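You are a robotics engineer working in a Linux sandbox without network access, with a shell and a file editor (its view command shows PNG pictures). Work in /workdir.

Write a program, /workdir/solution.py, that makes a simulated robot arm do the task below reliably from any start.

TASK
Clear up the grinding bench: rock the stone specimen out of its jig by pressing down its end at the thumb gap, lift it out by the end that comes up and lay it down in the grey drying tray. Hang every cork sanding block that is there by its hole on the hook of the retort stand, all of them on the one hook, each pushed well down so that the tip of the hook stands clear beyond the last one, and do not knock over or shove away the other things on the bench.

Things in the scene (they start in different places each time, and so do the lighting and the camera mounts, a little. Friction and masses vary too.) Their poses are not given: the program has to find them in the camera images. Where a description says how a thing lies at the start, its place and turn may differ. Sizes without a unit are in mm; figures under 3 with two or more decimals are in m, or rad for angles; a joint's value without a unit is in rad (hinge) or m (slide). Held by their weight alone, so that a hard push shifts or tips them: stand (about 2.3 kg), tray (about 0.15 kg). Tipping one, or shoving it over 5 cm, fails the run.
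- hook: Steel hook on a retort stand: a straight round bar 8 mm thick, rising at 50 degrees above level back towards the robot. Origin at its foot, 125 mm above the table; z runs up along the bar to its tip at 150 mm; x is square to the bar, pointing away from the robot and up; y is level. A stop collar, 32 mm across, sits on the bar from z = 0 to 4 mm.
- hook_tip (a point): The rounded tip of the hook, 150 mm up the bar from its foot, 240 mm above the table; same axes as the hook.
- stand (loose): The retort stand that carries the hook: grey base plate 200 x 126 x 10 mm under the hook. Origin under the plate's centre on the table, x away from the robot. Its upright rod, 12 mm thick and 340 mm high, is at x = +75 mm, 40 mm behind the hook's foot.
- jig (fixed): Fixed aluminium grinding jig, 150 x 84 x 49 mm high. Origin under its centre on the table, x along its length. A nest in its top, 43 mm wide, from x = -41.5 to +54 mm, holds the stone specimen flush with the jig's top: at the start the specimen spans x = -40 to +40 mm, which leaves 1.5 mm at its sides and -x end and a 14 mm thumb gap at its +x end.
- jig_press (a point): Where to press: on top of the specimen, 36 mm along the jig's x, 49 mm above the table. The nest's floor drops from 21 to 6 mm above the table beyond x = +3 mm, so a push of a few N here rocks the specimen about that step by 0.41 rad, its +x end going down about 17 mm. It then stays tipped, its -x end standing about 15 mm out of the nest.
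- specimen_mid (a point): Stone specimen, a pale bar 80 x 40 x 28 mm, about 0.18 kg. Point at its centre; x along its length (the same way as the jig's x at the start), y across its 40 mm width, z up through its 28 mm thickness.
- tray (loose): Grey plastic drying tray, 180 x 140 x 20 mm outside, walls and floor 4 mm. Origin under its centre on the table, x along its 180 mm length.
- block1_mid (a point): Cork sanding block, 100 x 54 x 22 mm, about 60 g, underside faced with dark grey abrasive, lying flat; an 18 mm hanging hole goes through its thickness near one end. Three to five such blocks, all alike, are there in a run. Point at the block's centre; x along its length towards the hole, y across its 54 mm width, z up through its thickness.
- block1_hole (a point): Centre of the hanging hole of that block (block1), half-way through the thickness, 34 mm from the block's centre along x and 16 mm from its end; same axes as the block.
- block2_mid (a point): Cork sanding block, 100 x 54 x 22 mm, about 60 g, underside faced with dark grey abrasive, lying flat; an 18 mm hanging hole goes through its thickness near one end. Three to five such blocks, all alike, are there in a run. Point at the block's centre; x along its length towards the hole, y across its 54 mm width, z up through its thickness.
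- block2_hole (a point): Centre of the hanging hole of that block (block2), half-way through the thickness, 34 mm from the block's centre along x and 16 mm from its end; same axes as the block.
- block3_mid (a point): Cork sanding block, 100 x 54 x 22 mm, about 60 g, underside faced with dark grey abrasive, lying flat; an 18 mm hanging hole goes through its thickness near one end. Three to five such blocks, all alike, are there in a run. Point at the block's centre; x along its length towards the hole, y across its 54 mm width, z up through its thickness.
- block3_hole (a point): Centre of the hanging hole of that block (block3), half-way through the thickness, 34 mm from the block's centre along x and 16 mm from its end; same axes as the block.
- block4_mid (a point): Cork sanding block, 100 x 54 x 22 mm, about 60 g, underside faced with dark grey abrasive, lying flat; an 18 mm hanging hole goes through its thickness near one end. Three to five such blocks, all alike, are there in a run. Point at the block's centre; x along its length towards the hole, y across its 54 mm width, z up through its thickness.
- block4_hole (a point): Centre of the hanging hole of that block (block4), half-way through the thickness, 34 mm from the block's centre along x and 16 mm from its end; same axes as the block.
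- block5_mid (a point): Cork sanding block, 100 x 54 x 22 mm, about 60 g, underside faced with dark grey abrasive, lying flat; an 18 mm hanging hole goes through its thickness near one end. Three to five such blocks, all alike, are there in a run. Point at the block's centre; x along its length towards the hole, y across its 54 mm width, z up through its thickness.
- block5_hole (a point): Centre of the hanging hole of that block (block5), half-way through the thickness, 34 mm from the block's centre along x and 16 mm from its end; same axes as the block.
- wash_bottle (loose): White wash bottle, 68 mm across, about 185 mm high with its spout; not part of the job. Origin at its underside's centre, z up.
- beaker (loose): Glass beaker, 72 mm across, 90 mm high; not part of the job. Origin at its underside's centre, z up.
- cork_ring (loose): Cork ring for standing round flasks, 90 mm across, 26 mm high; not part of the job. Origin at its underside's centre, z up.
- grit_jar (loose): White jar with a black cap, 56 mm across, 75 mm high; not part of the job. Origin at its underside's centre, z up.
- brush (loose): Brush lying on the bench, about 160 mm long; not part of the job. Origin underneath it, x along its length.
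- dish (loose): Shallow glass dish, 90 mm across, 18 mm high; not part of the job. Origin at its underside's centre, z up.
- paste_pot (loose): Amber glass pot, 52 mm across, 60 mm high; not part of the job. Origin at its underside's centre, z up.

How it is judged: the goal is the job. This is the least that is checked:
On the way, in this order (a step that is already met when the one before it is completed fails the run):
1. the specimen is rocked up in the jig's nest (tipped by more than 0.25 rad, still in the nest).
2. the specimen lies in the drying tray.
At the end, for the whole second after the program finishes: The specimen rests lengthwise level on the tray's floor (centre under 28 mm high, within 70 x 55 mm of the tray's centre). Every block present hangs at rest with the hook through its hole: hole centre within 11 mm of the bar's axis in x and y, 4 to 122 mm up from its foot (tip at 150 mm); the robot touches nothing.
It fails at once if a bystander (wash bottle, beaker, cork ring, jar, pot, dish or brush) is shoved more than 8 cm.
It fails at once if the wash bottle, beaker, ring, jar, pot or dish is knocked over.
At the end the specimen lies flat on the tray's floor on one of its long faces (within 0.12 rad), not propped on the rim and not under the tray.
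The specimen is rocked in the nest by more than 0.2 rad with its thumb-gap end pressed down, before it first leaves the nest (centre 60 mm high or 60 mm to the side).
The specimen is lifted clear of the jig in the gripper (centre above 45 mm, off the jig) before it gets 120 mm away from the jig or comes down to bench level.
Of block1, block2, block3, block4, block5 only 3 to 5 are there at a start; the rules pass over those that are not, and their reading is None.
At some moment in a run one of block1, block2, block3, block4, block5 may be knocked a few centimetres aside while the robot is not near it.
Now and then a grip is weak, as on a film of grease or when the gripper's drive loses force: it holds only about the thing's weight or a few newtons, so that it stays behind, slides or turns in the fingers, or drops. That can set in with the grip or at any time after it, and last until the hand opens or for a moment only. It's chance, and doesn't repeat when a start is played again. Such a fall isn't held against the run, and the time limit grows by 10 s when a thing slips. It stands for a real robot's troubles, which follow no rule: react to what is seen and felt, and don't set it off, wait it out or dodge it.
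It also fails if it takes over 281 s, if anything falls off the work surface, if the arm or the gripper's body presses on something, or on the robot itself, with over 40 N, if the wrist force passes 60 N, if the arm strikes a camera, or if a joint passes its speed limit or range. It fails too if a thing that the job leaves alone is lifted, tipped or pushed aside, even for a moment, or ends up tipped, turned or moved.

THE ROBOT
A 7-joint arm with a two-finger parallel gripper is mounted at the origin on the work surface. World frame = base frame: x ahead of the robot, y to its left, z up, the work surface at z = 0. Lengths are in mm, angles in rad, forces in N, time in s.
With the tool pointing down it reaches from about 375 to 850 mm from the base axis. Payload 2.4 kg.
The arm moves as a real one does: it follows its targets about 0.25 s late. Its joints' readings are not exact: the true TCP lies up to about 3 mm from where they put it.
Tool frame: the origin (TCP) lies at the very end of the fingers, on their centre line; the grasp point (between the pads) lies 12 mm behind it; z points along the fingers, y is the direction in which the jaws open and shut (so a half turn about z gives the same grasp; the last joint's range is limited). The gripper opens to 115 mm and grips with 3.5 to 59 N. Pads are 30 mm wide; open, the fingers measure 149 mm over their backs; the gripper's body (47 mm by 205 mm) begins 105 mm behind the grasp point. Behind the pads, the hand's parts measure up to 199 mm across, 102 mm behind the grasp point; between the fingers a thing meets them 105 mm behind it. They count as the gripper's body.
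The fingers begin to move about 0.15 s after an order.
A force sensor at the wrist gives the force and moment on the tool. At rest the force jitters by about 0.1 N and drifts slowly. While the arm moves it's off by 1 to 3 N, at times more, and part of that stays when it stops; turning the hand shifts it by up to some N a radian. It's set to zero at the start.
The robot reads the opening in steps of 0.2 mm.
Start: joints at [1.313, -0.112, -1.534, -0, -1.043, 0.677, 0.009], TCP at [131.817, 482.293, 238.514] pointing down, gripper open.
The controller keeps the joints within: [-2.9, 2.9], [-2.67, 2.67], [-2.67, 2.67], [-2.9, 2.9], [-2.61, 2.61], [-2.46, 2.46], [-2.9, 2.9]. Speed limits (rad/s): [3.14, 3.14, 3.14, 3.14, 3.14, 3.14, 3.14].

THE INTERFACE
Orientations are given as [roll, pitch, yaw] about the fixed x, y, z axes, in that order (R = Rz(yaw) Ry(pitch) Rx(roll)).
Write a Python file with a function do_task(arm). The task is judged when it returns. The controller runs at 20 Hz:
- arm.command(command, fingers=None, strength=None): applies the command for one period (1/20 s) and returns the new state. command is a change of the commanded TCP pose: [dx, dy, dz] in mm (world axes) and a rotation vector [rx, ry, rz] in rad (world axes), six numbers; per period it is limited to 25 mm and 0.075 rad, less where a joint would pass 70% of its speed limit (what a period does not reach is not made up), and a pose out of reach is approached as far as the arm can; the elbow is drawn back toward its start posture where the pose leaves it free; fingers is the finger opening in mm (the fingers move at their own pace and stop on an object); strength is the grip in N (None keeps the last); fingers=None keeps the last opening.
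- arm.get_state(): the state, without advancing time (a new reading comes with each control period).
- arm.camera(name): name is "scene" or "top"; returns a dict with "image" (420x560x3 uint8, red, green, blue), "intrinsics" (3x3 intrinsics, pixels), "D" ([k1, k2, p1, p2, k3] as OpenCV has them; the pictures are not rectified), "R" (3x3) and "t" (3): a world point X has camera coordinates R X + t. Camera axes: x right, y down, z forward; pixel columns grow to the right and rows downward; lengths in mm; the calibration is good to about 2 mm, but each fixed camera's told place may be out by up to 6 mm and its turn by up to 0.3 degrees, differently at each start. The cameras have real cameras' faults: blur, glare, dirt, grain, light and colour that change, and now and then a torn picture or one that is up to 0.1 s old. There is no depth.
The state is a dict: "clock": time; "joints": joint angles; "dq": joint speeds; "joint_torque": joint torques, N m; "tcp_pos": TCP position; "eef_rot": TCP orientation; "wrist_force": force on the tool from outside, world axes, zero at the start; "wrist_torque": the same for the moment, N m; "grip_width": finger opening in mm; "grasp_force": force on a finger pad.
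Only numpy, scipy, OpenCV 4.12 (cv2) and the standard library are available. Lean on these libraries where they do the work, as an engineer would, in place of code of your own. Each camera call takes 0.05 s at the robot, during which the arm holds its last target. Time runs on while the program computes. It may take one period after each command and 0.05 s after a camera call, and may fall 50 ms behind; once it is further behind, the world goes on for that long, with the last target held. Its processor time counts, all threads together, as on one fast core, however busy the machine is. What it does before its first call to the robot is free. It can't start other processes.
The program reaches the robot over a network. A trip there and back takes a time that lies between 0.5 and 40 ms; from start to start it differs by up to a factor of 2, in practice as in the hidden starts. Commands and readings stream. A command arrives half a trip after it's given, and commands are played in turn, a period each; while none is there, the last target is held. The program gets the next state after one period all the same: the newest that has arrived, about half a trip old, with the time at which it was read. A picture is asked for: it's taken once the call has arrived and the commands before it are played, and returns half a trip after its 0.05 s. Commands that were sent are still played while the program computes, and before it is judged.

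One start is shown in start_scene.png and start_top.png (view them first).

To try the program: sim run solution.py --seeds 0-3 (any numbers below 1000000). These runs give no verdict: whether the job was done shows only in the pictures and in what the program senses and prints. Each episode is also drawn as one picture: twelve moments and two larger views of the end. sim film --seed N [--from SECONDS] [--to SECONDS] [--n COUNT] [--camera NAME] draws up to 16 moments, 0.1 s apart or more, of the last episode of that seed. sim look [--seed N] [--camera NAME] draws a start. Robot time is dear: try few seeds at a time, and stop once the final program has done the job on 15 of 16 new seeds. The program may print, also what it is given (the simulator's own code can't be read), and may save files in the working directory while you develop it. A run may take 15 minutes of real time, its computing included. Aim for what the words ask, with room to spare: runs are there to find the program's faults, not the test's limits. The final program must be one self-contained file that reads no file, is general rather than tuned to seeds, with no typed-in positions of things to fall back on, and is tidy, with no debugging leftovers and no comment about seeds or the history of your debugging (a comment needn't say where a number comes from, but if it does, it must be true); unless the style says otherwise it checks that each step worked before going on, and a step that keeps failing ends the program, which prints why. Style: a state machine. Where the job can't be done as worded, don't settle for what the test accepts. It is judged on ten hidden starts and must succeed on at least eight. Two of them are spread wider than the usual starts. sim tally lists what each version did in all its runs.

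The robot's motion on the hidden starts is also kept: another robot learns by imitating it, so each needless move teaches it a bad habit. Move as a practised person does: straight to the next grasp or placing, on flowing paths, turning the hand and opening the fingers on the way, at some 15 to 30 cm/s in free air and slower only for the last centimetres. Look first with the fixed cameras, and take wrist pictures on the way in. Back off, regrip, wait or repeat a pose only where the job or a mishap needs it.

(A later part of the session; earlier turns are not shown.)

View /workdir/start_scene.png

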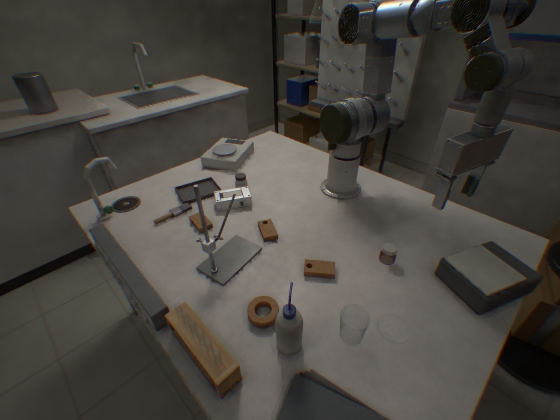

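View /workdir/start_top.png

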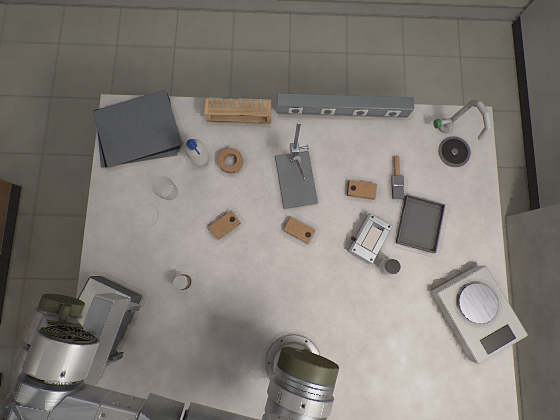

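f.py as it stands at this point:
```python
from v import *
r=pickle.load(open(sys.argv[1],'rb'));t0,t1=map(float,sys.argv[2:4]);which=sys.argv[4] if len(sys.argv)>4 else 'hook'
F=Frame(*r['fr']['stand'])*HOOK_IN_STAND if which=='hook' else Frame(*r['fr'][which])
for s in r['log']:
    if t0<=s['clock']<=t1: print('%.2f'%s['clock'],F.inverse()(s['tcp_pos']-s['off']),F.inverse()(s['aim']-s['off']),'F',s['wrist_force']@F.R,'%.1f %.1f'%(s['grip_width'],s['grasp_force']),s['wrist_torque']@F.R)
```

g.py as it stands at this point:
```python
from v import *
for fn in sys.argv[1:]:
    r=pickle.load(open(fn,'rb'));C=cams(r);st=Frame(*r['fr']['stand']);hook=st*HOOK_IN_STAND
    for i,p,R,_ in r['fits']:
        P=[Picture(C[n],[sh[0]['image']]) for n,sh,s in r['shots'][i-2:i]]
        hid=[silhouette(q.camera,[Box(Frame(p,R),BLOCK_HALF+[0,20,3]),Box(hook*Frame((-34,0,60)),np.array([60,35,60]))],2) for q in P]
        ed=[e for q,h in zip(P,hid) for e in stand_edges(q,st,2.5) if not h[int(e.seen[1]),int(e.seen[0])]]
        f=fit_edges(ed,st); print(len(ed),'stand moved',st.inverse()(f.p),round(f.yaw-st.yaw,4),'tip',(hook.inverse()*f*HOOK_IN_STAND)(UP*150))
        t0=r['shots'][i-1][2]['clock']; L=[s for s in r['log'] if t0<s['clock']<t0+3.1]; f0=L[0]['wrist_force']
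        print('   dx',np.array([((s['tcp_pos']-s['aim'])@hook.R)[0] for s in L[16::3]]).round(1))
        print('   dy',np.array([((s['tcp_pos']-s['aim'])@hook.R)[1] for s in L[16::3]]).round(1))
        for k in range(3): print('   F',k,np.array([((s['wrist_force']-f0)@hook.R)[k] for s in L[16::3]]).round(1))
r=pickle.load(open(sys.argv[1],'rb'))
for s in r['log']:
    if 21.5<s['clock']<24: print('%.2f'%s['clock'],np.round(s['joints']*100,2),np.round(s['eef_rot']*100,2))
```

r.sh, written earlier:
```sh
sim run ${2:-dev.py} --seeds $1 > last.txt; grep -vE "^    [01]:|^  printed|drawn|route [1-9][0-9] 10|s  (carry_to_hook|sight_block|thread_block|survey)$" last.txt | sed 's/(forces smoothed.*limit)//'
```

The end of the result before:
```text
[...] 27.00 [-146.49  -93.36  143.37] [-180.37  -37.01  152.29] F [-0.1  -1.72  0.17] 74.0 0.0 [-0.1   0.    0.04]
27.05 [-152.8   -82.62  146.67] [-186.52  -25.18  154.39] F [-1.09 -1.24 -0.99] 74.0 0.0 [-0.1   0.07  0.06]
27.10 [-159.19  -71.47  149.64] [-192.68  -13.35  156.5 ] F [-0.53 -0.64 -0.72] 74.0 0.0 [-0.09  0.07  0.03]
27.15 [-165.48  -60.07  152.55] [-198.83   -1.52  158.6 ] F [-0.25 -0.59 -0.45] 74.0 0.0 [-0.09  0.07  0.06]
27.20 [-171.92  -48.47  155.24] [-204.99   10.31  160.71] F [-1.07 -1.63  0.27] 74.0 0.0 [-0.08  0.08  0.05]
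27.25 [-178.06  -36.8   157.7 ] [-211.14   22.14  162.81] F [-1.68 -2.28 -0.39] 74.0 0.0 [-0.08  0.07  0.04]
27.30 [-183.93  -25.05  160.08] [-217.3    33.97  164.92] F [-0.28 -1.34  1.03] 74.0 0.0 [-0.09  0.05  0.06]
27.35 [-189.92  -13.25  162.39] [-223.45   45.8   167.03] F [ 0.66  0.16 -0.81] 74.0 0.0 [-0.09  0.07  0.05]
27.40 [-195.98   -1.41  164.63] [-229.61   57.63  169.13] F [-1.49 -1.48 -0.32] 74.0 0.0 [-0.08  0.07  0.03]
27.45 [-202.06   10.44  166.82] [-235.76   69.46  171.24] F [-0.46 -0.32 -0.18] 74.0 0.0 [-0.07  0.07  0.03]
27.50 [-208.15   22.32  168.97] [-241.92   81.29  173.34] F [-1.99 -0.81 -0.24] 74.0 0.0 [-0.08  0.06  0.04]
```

```bash
cd /workdir && md5sum solution.py; for s in 104-107 108-111; do sim run solution.py --seeds $s | tee fin_$s.txt | grep -vE "s  (carry_to_hook|sight_block|thread_block|survey|pick_block|lift_specimen|check_hook)$|printed" | sed 's/(forces smoothed.*limit)//'; done
```

```text
052a24abd9a727057c10526201916f63  solution.py
seed 104: ran (47.56 s, 1.15 s of it while the program computed)
  peaks : {'wrist_N': 9.47, 'joint_speed': 0.44}
              3 blocks
              the grip gave way
      34.0 s  rock_specimen
      40.4 s  lay_specimen
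    Done: 3 blocks hang on the hook, the last 59 mm up; the specimen is in the tray.
seed 105: ran (45.08 s, 0.92 s of it while the program computed)
  peaks : {'wrist_N': 8.51, 'joint_speed': 0.48}
              3 blocks
      32.0 s  rock_specimen
      38.2 s  lay_specimen
    Done: 3 blocks hang on the hook, the last 62 mm up; the specimen is in the tray.
seed 106: ran (50.97 s, 1.12 s of it while the program computed)
  peaks : {'wrist_N': 11.14, 'joint_speed': 0.44}
              3 blocks
              the grip gave way
      35.4 s  rock_specimen
      43.1 s  lay_specimen
    Done: 3 blocks hang on the hook, the last 61 mm up; the specimen is in the tray.
seed 107: ran (67.09 s, 1.21 s of it while the program computed)
  peaks : {'wrist_N': 10.65, 'joint_speed': 0.46}
              5 blocks
      53.9 s  rock_specimen
      60.0 s  lay_specimen
    Done: 5 blocks hang on the hook, the last 105 mm up; the specimen is in the tray.
seed 104 drawn, picture: /workdir/pics/film_90_104.png
seed 105 drawn, picture: /workdir/pics/film_90_105.png
seed 106 drawn, picture: /workdir/pics/film_90_106.png
seed 107 drawn, picture: /workdir/pics/film_90_107.png
4 run
seed 108: ran (58.48 s, 1.11 s of it while the program computed)
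  peaks : {'wrist_N': 10.86, 'joint_speed': 0.4}
              4 blocks
      43.2 s  rock_specimen
              the fingers missed the nest
      46.9 s  rock_specimen
      51.5 s  lay_specimen
    Done: 4 blocks hang on the hook, the last 81 mm up; the specimen is in the tray.
seed 109: ran (48.05 s, 1.12 s of it while the program computed)
  peaks : {'wrist_N': 9.86, 'joint_speed': 0.48}
              3 blocks
              the grip gave way
              the grip gave way
      34.8 s  rock_specimen
      40.8 s  lay_specimen
    Done: 3 blocks hang on the hook, the last 61 mm up; the specimen is in the tray.
seed 110: ran (74.51 s, 1.33 s of it while the program computed)
  peaks : {'wrist_N': 18.28, 'joint_speed': 0.53}
              5 blocks
              a block has turned in the fingers
       9.2 s  set_block_down
              a block has been laid down for a new grasp
      13.1 s  find_block
      61.4 s  rock_specimen
      67.7 s  lay_specimen
    Done: 5 blocks hang on the hook, the last 105 mm up; the specimen is in the tray.
seed 111: ran (49.81 s, 1.04 s of it while the program computed)
  peaks : {'wrist_N': 8.94, 'joint_speed': 0.49}
              3 blocks
              a block has moved
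      14.2 s  find_block
              the grip gave way
      36.5 s  rock_specimen
      42.6 s  lay_specimen
    Done: 3 blocks hang on the hook, the last 62 mm up; the specimen is in the tray.
seed 108 drawn, picture: /workdir/pics/film_94_108.png
seed 109 drawn, picture: /workdir/pics/film_94_109.png
seed 110 drawn, picture: /workdir/pics/film_94_110.png
seed 111 drawn, picture: /workdir/pics/film_94_111.png
4 run
```

```bash
cd /workdir && sh r.sh 108 | tail -22; F=$(ls -t runs/*.pkl | head -1); T=$(grep -m1 rock_specimen last.txt | awk '{print $1}'); python3 f.py $F $(python3 -c "print($T+2.6, $T+4.2)") jig
```

```text
       seat touch 0.6
      31.1 s  pick_block
       grasp [ 665. -265.   11.] -3.01 1.7 [-10.   0.  -6.] [ 0.   -0.   -3.01] 66 0.0
       load [-2.18  0.3   0.61  0.01] [0.95 0.95]
       stand 41 [ 0.6 -0.1  0. ]
       est [ 3.3  2.1 -1.2  0.7] [-0.1  0.3 -0.8]
       seat touch 1.1
      43.2 s  rock_specimen
       press 0.42 touch [[36.5, -1.8, 42.2], [9.0, -1.7, 54.3]] 5.2
              the fingers missed the nest
      46.9 s  rock_specimen
       press 0.42 touch [[34.2, 3.2, 38.5], [6.8, 3.3, 50.8]] 0.6
      49.4 s  lift_specimen
       grip 38.7 [-0.7  1.2  1.2] [-14.    0.3  51.3]
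      51.6 s  lay_specimen
       lay touch [ 1.5 -0.7  1.5] 39.5
      55.4 s  check_hook
       stand 46 [0.3 0.2 0. ]
       stack [80.8, -0.04, 0.09, -3.88] [0.92 0.91] 85.0
    Done: 4 blocks hang on the hook, the last 81 mm up; the specimen is in the tray.
    runs/r3163_630.pkl
1 run
45.83 [ 21.86   6.96 103.81] [18.5   0.   73.78] F [ 0.41 -1.76 -0.56] 0.5 0.0 [-0.09 -0.5   0.03]
45.88 [20.5   5.96 98.25] [18.5   0.   69.45] F [ 0.29 -0.89 -1.35] 0.5 0.0 [-0.05 -0.44  0.01]
45.92 [20.39  4.07 93.6 ] [18.53  0.   66.11] F [-0.29 -0.67 -1.5 ] 0.5 0.0 [-0.04 -0.43 -0.01]
45.98 [21.34  1.48 89.05] [18.59  0.   63.75] F [ 0.84 -1.44 -0.21] 0.5 0.0 [-0.11 -0.49  0.02]
46.02 [21.46  0.3  84.06] [18.68  0.   62.14] F [ 0.54 -1.71 -0.07] 0.5 0.0 [-0.11 -0.47  0.02]
46.08 [20.71  0.41 78.76] [18.77  0.   60.95] F [ 1.15 -1.64 -1.29] 0.5 0.0 [-0.07 -0.48 -0.  ]
46.12 [19.81  0.78 73.9 ] [18.87  0.   59.85] F [ 0.46 -1.14 -1.44] 0.5 0.0 [-0.06 -0.46 -0.01]
46.17 [19.27  0.84 70.06] [18.99  0.   58.76] F [ 0.02 -1.47 -2.04] 0.5 0.0 [-0.05 -0.47 -0.01]
46.23 [19.13  0.59 67.25] [19.14  0.   57.68] F [ 0.36 -1.26 -1.56] 0.5 0.0 [-0.06 -0.48 -0.  ]
46.27 [19.23  0.24 65.17] [19.35  0.   56.62] F [ 0.32 -1.34 -1.1 ] 0.5 0.0 [-0.07 -0.46 -0.01]
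46.33 [19.37 -0.03 63.46] [19.62 -0.   55.58] F [ 0.05 -0.98 -0.8 ] 0.5 0.0 [-0.06 -0.46  0.  ]
46.38 [19.47 -0.16 61.9 ] [19.96 -0.   54.56] F [ 0.44 -0.99 -0.91] 0.5 0.0 [-0.05 -0.45  0.  ]
46.42 [19.53 -0.2  60.42] [20.36 -0.   53.56] F [ 0.32 -1.35 -0.9 ] 0.5 0.0 [-0.06 -0.46  0.02]
46.48 [19.58 -0.22 59.01] [20.83  0.   52.59] F [ 0.07 -1.19 -0.91] 0.5 0.0 [-0.06 -0.46 -0.  ]
46.52 [19.62 -0.29 57.69] [21.35  0.   51.63] F [ 0.2  -1.32 -0.85] 0.5 0.0 [-0.06 -0.46  0.  ]
46.58 [19.71 -0.38 56.45] [21.9   0.   50.67] F [-0.18 -1.13 -0.94] 0.5 0.0 [-0.06 -0.46 -0.02]
46.62 [19.84 -0.49 55.28] [22.45  0.   49.72] F [ 0.44 -1.08 -0.69] 0.5 0.0 [-0.07 -0.46 -0.01]
46.67 [19.98 -0.58 54.12] [23.    0.   48.77] F [ 0.81 -0.97 -0.28] 0.5 0.3 [-0.04 -0.5  -0.01]
46.73 [20.17 -0.7  52.93] [23.56  0.   47.82] F [ 0.74 -1.16 -0.25] 0.5 0.3 [-0.05 -0.51  0.  ]
46.77 [20.9  -0.94 51.75] [24.11 -0.   46.87] F [ 2.53 -0.65  0.78] 0.5 1.1 [ 0.07 -0.81 -0.05]
46.83 [21.54 -1.14 50.69] [24.64 -0.   45.94] F [ 3.35 -0.82  2.07] 0.5 1.5 [ 0.05 -0.92 -0.06]
46.88 [22.17 -1.43 49.49] [25.14 -0.   45.04] F [ 4.65 -0.72  3.13] 0.5 2.3 [ 0.1  -1.22 -0.06]
46.92 [22.76 -1.75 48.24] [23.26 -1.3  50.52] F [ 6.32 -0.62  3.04] 0.5 2.7 [ 0.09 -1.48 -0.05]
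46.98 [23.24 -1.9  47.01] [23.26 -1.3  50.73] F [ 6.36 -1.3   2.73] 0.5 2.6 [-0.02 -1.53 -0.02]
47.02 [23.53 -1.82 46.02] [23.26 -1.3  51.37] F [ 6.74 -1.8   1.84] 0.5 2.4 [-0.1  -1.62  0.04]
47.08 [22.77 -1.72 46.28] [23.26 -1.3  52.99] F [ 3.95 -2.41 -0.51] 0.5 0.6 [-0.15 -0.93  0.05]
47.12 [21.53 -1.47 46.48] [23.26 -1.3  56.02] F [ 2.13 -0.57 -0.49] 0.5 0.2 [ 0.07 -0.69 -0.06]
47.17 [21.28 -1.69 46.18] [23.26 -1.3  60.87] F [ 0.53 -1.74 -0.84] 0.5 0.4 [-0.13 -0.62  0.05]
47.23 [21.49 -1.18 46.44] [23.26 -1.3  67.66] F [ 0.07 -0.89 -0.92] 0.5 0.1 [-0.07 -0.51  0.01]
47.27 [21.48 -1.02 47.63] [23.26 -1.3  76.37] F [ 0.89 -1.37 -1.79] 0.5 0.1 [-0.09 -0.56  0.02]
47.33 [20.43 -0.67 50.34] [23.15 -1.21 86.73] F [ 0.19 -1.44 -2.57] 0.5 0.0 [-0.06 -0.48  0.01]
47.38 [19.94 -0.44 54.99] [22.71 -0.88 97.89] F [-1.1  -1.06 -2.21] 0.5 0.0 [-0.06 -0.46  0.01]
```

```bash
cd /workdir && sim look --seed 100 --camera top; cat > g.py <<'E'
import cv2,sys,glob,os,subprocess,numpy as np
rows=[]
for s in map(int,sys.argv[1:]):
    f=max(glob.glob(f'pics/film_*_{s}.png'),key=os.path.getmtime); a=cv2.imread(f)
    o=subprocess.run(f'sim look --seed {s} --camera top',shell=True,capture_output=True,text=True).stdout
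    st=cv2.resize(cv2.imread([w for w in o.split() if w.endswith('.png')][0]),(600,450))
    top,sc=a[-450:,:600],a[-450:,600:]
    def n(x):
        g=cv2.GaussianBlur(cv2.cvtColor(x,cv2.COLOR_BGR2GRAY),(0,0),.8).astype(np.float32); return np.clip(g/cv2.medianBlur(g.astype(np.uint8),61).clip(10)*170,0,255).astype(np.uint8)
    an=np.dstack([n(top),n(top),n(st)])
    t=[cv2.resize(an[90:340,110:520],(656,400),interpolation=cv2.INTER_CUBIC),cv2.resize(top[90:340,110:520],(656,400),interpolation=cv2.INTER_CUBIC),cv2.resize(sc[140:340,140:380],(480,400),interpolation=cv2.INTER_CUBIC)]
    r=np.hstack(t); cv2.putText(r,str(s),(5,25),0,.9,(0,255,255),2); rows.append(r)
cv2.imwrite('pics/g.png',np.vstack(rows))
E
python3 g.py 100 101 102 104; cp pics/g.png pics/g1.png; python3 g.py 105 106 107 108; cp pics/g.png pics/g2.png; python3 g.py 103 109 110 111; cp pics/g.png pics/g3.png
```

View /workdir/pics/g1.png

```text
picture: /workdir/pics/look_2.png
```

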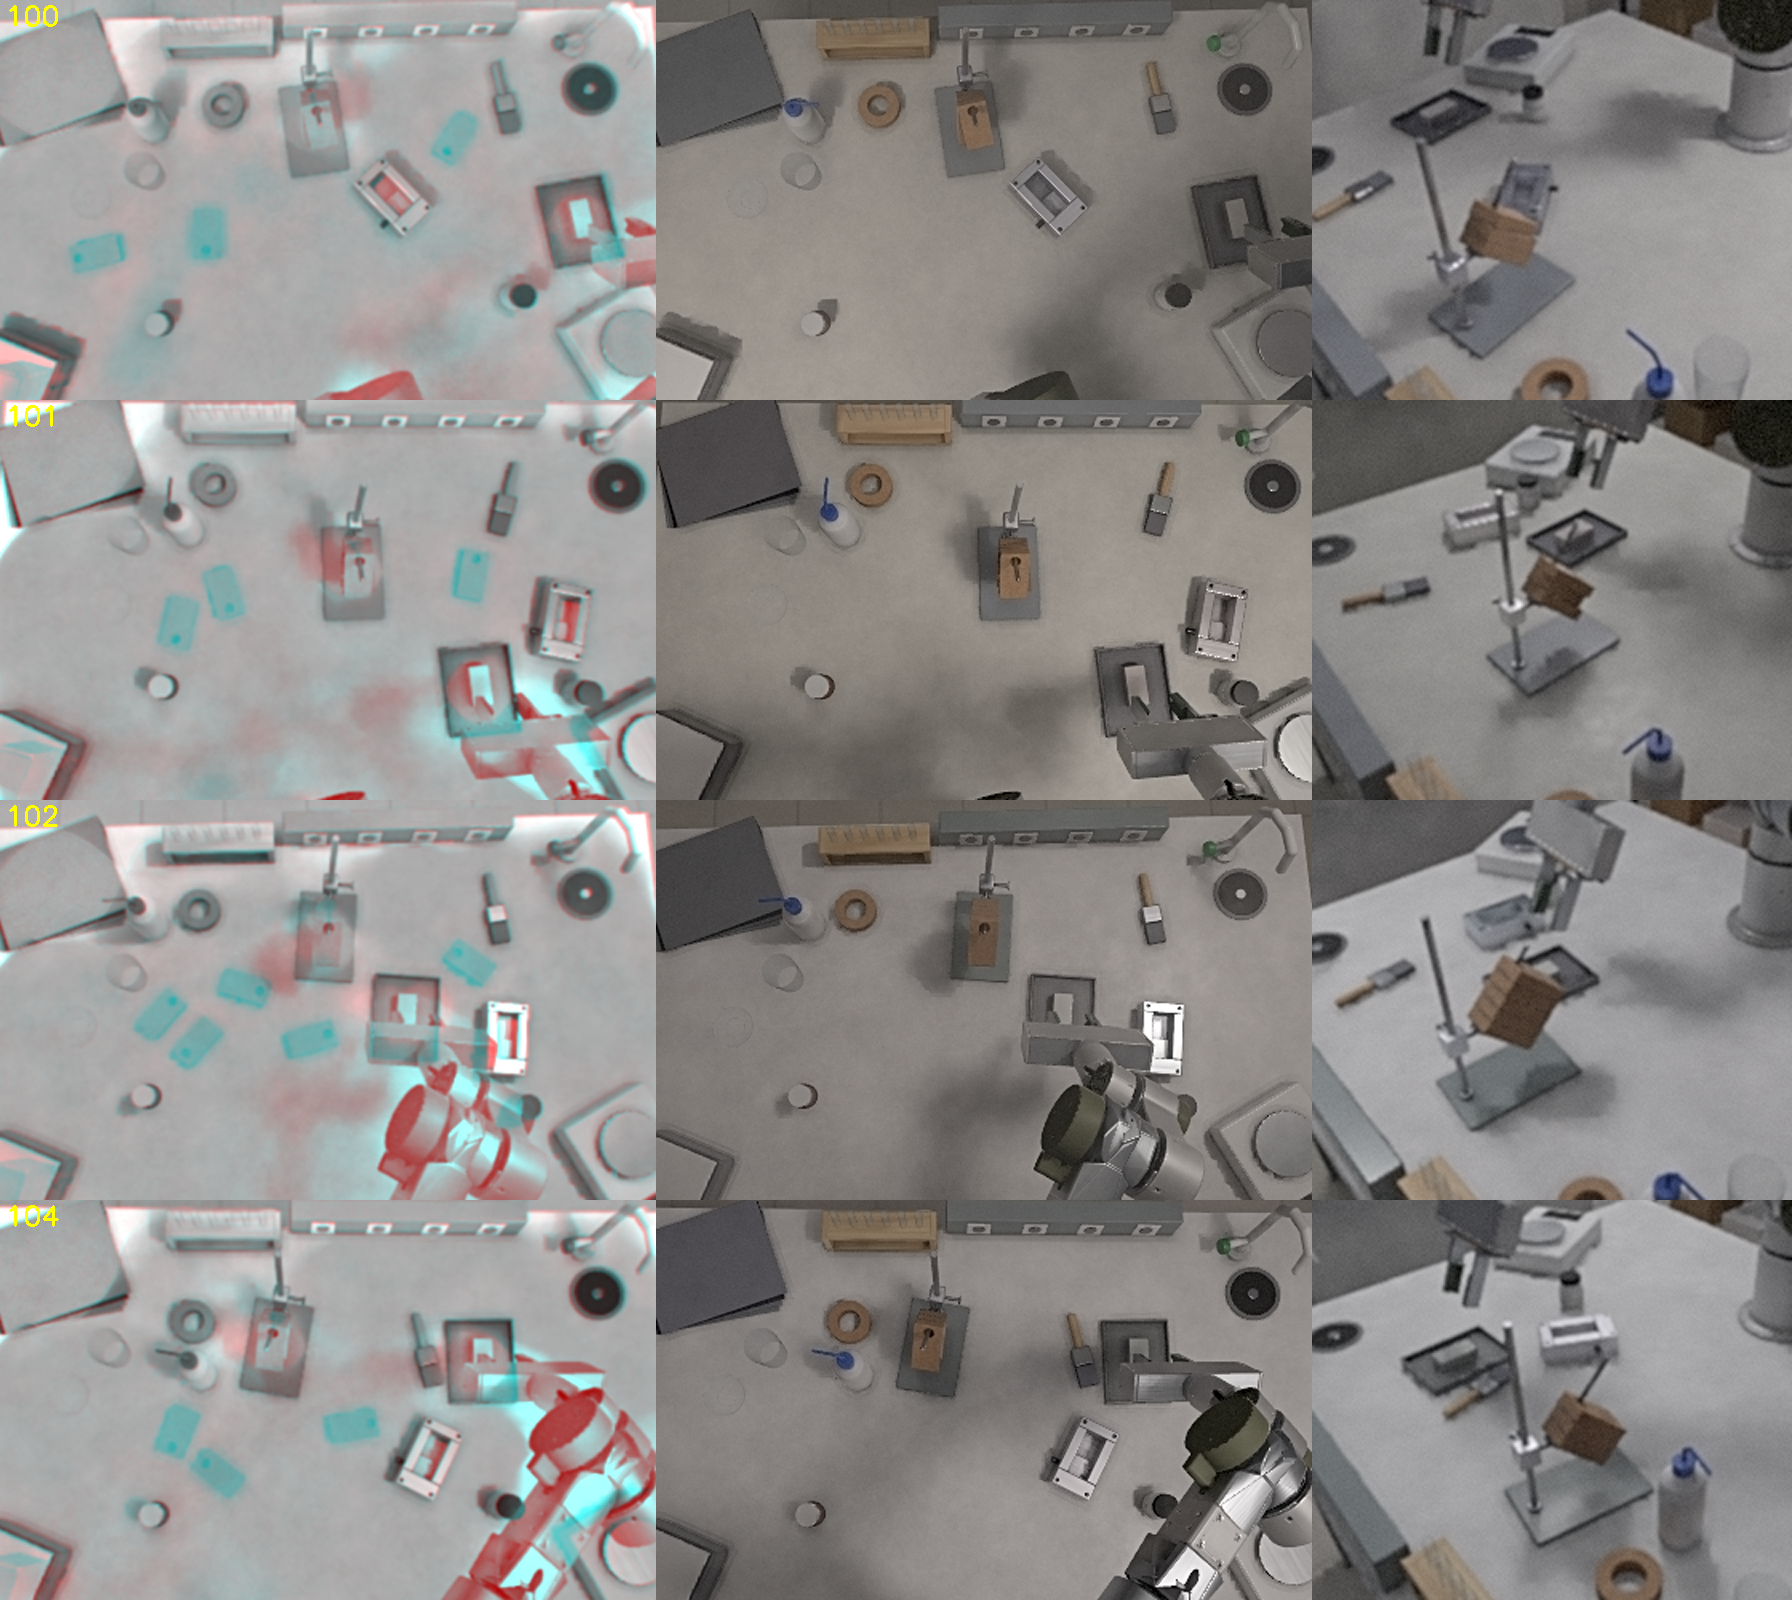

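View /workdir/pics/g2.png

View /workdir/pics/g3.png

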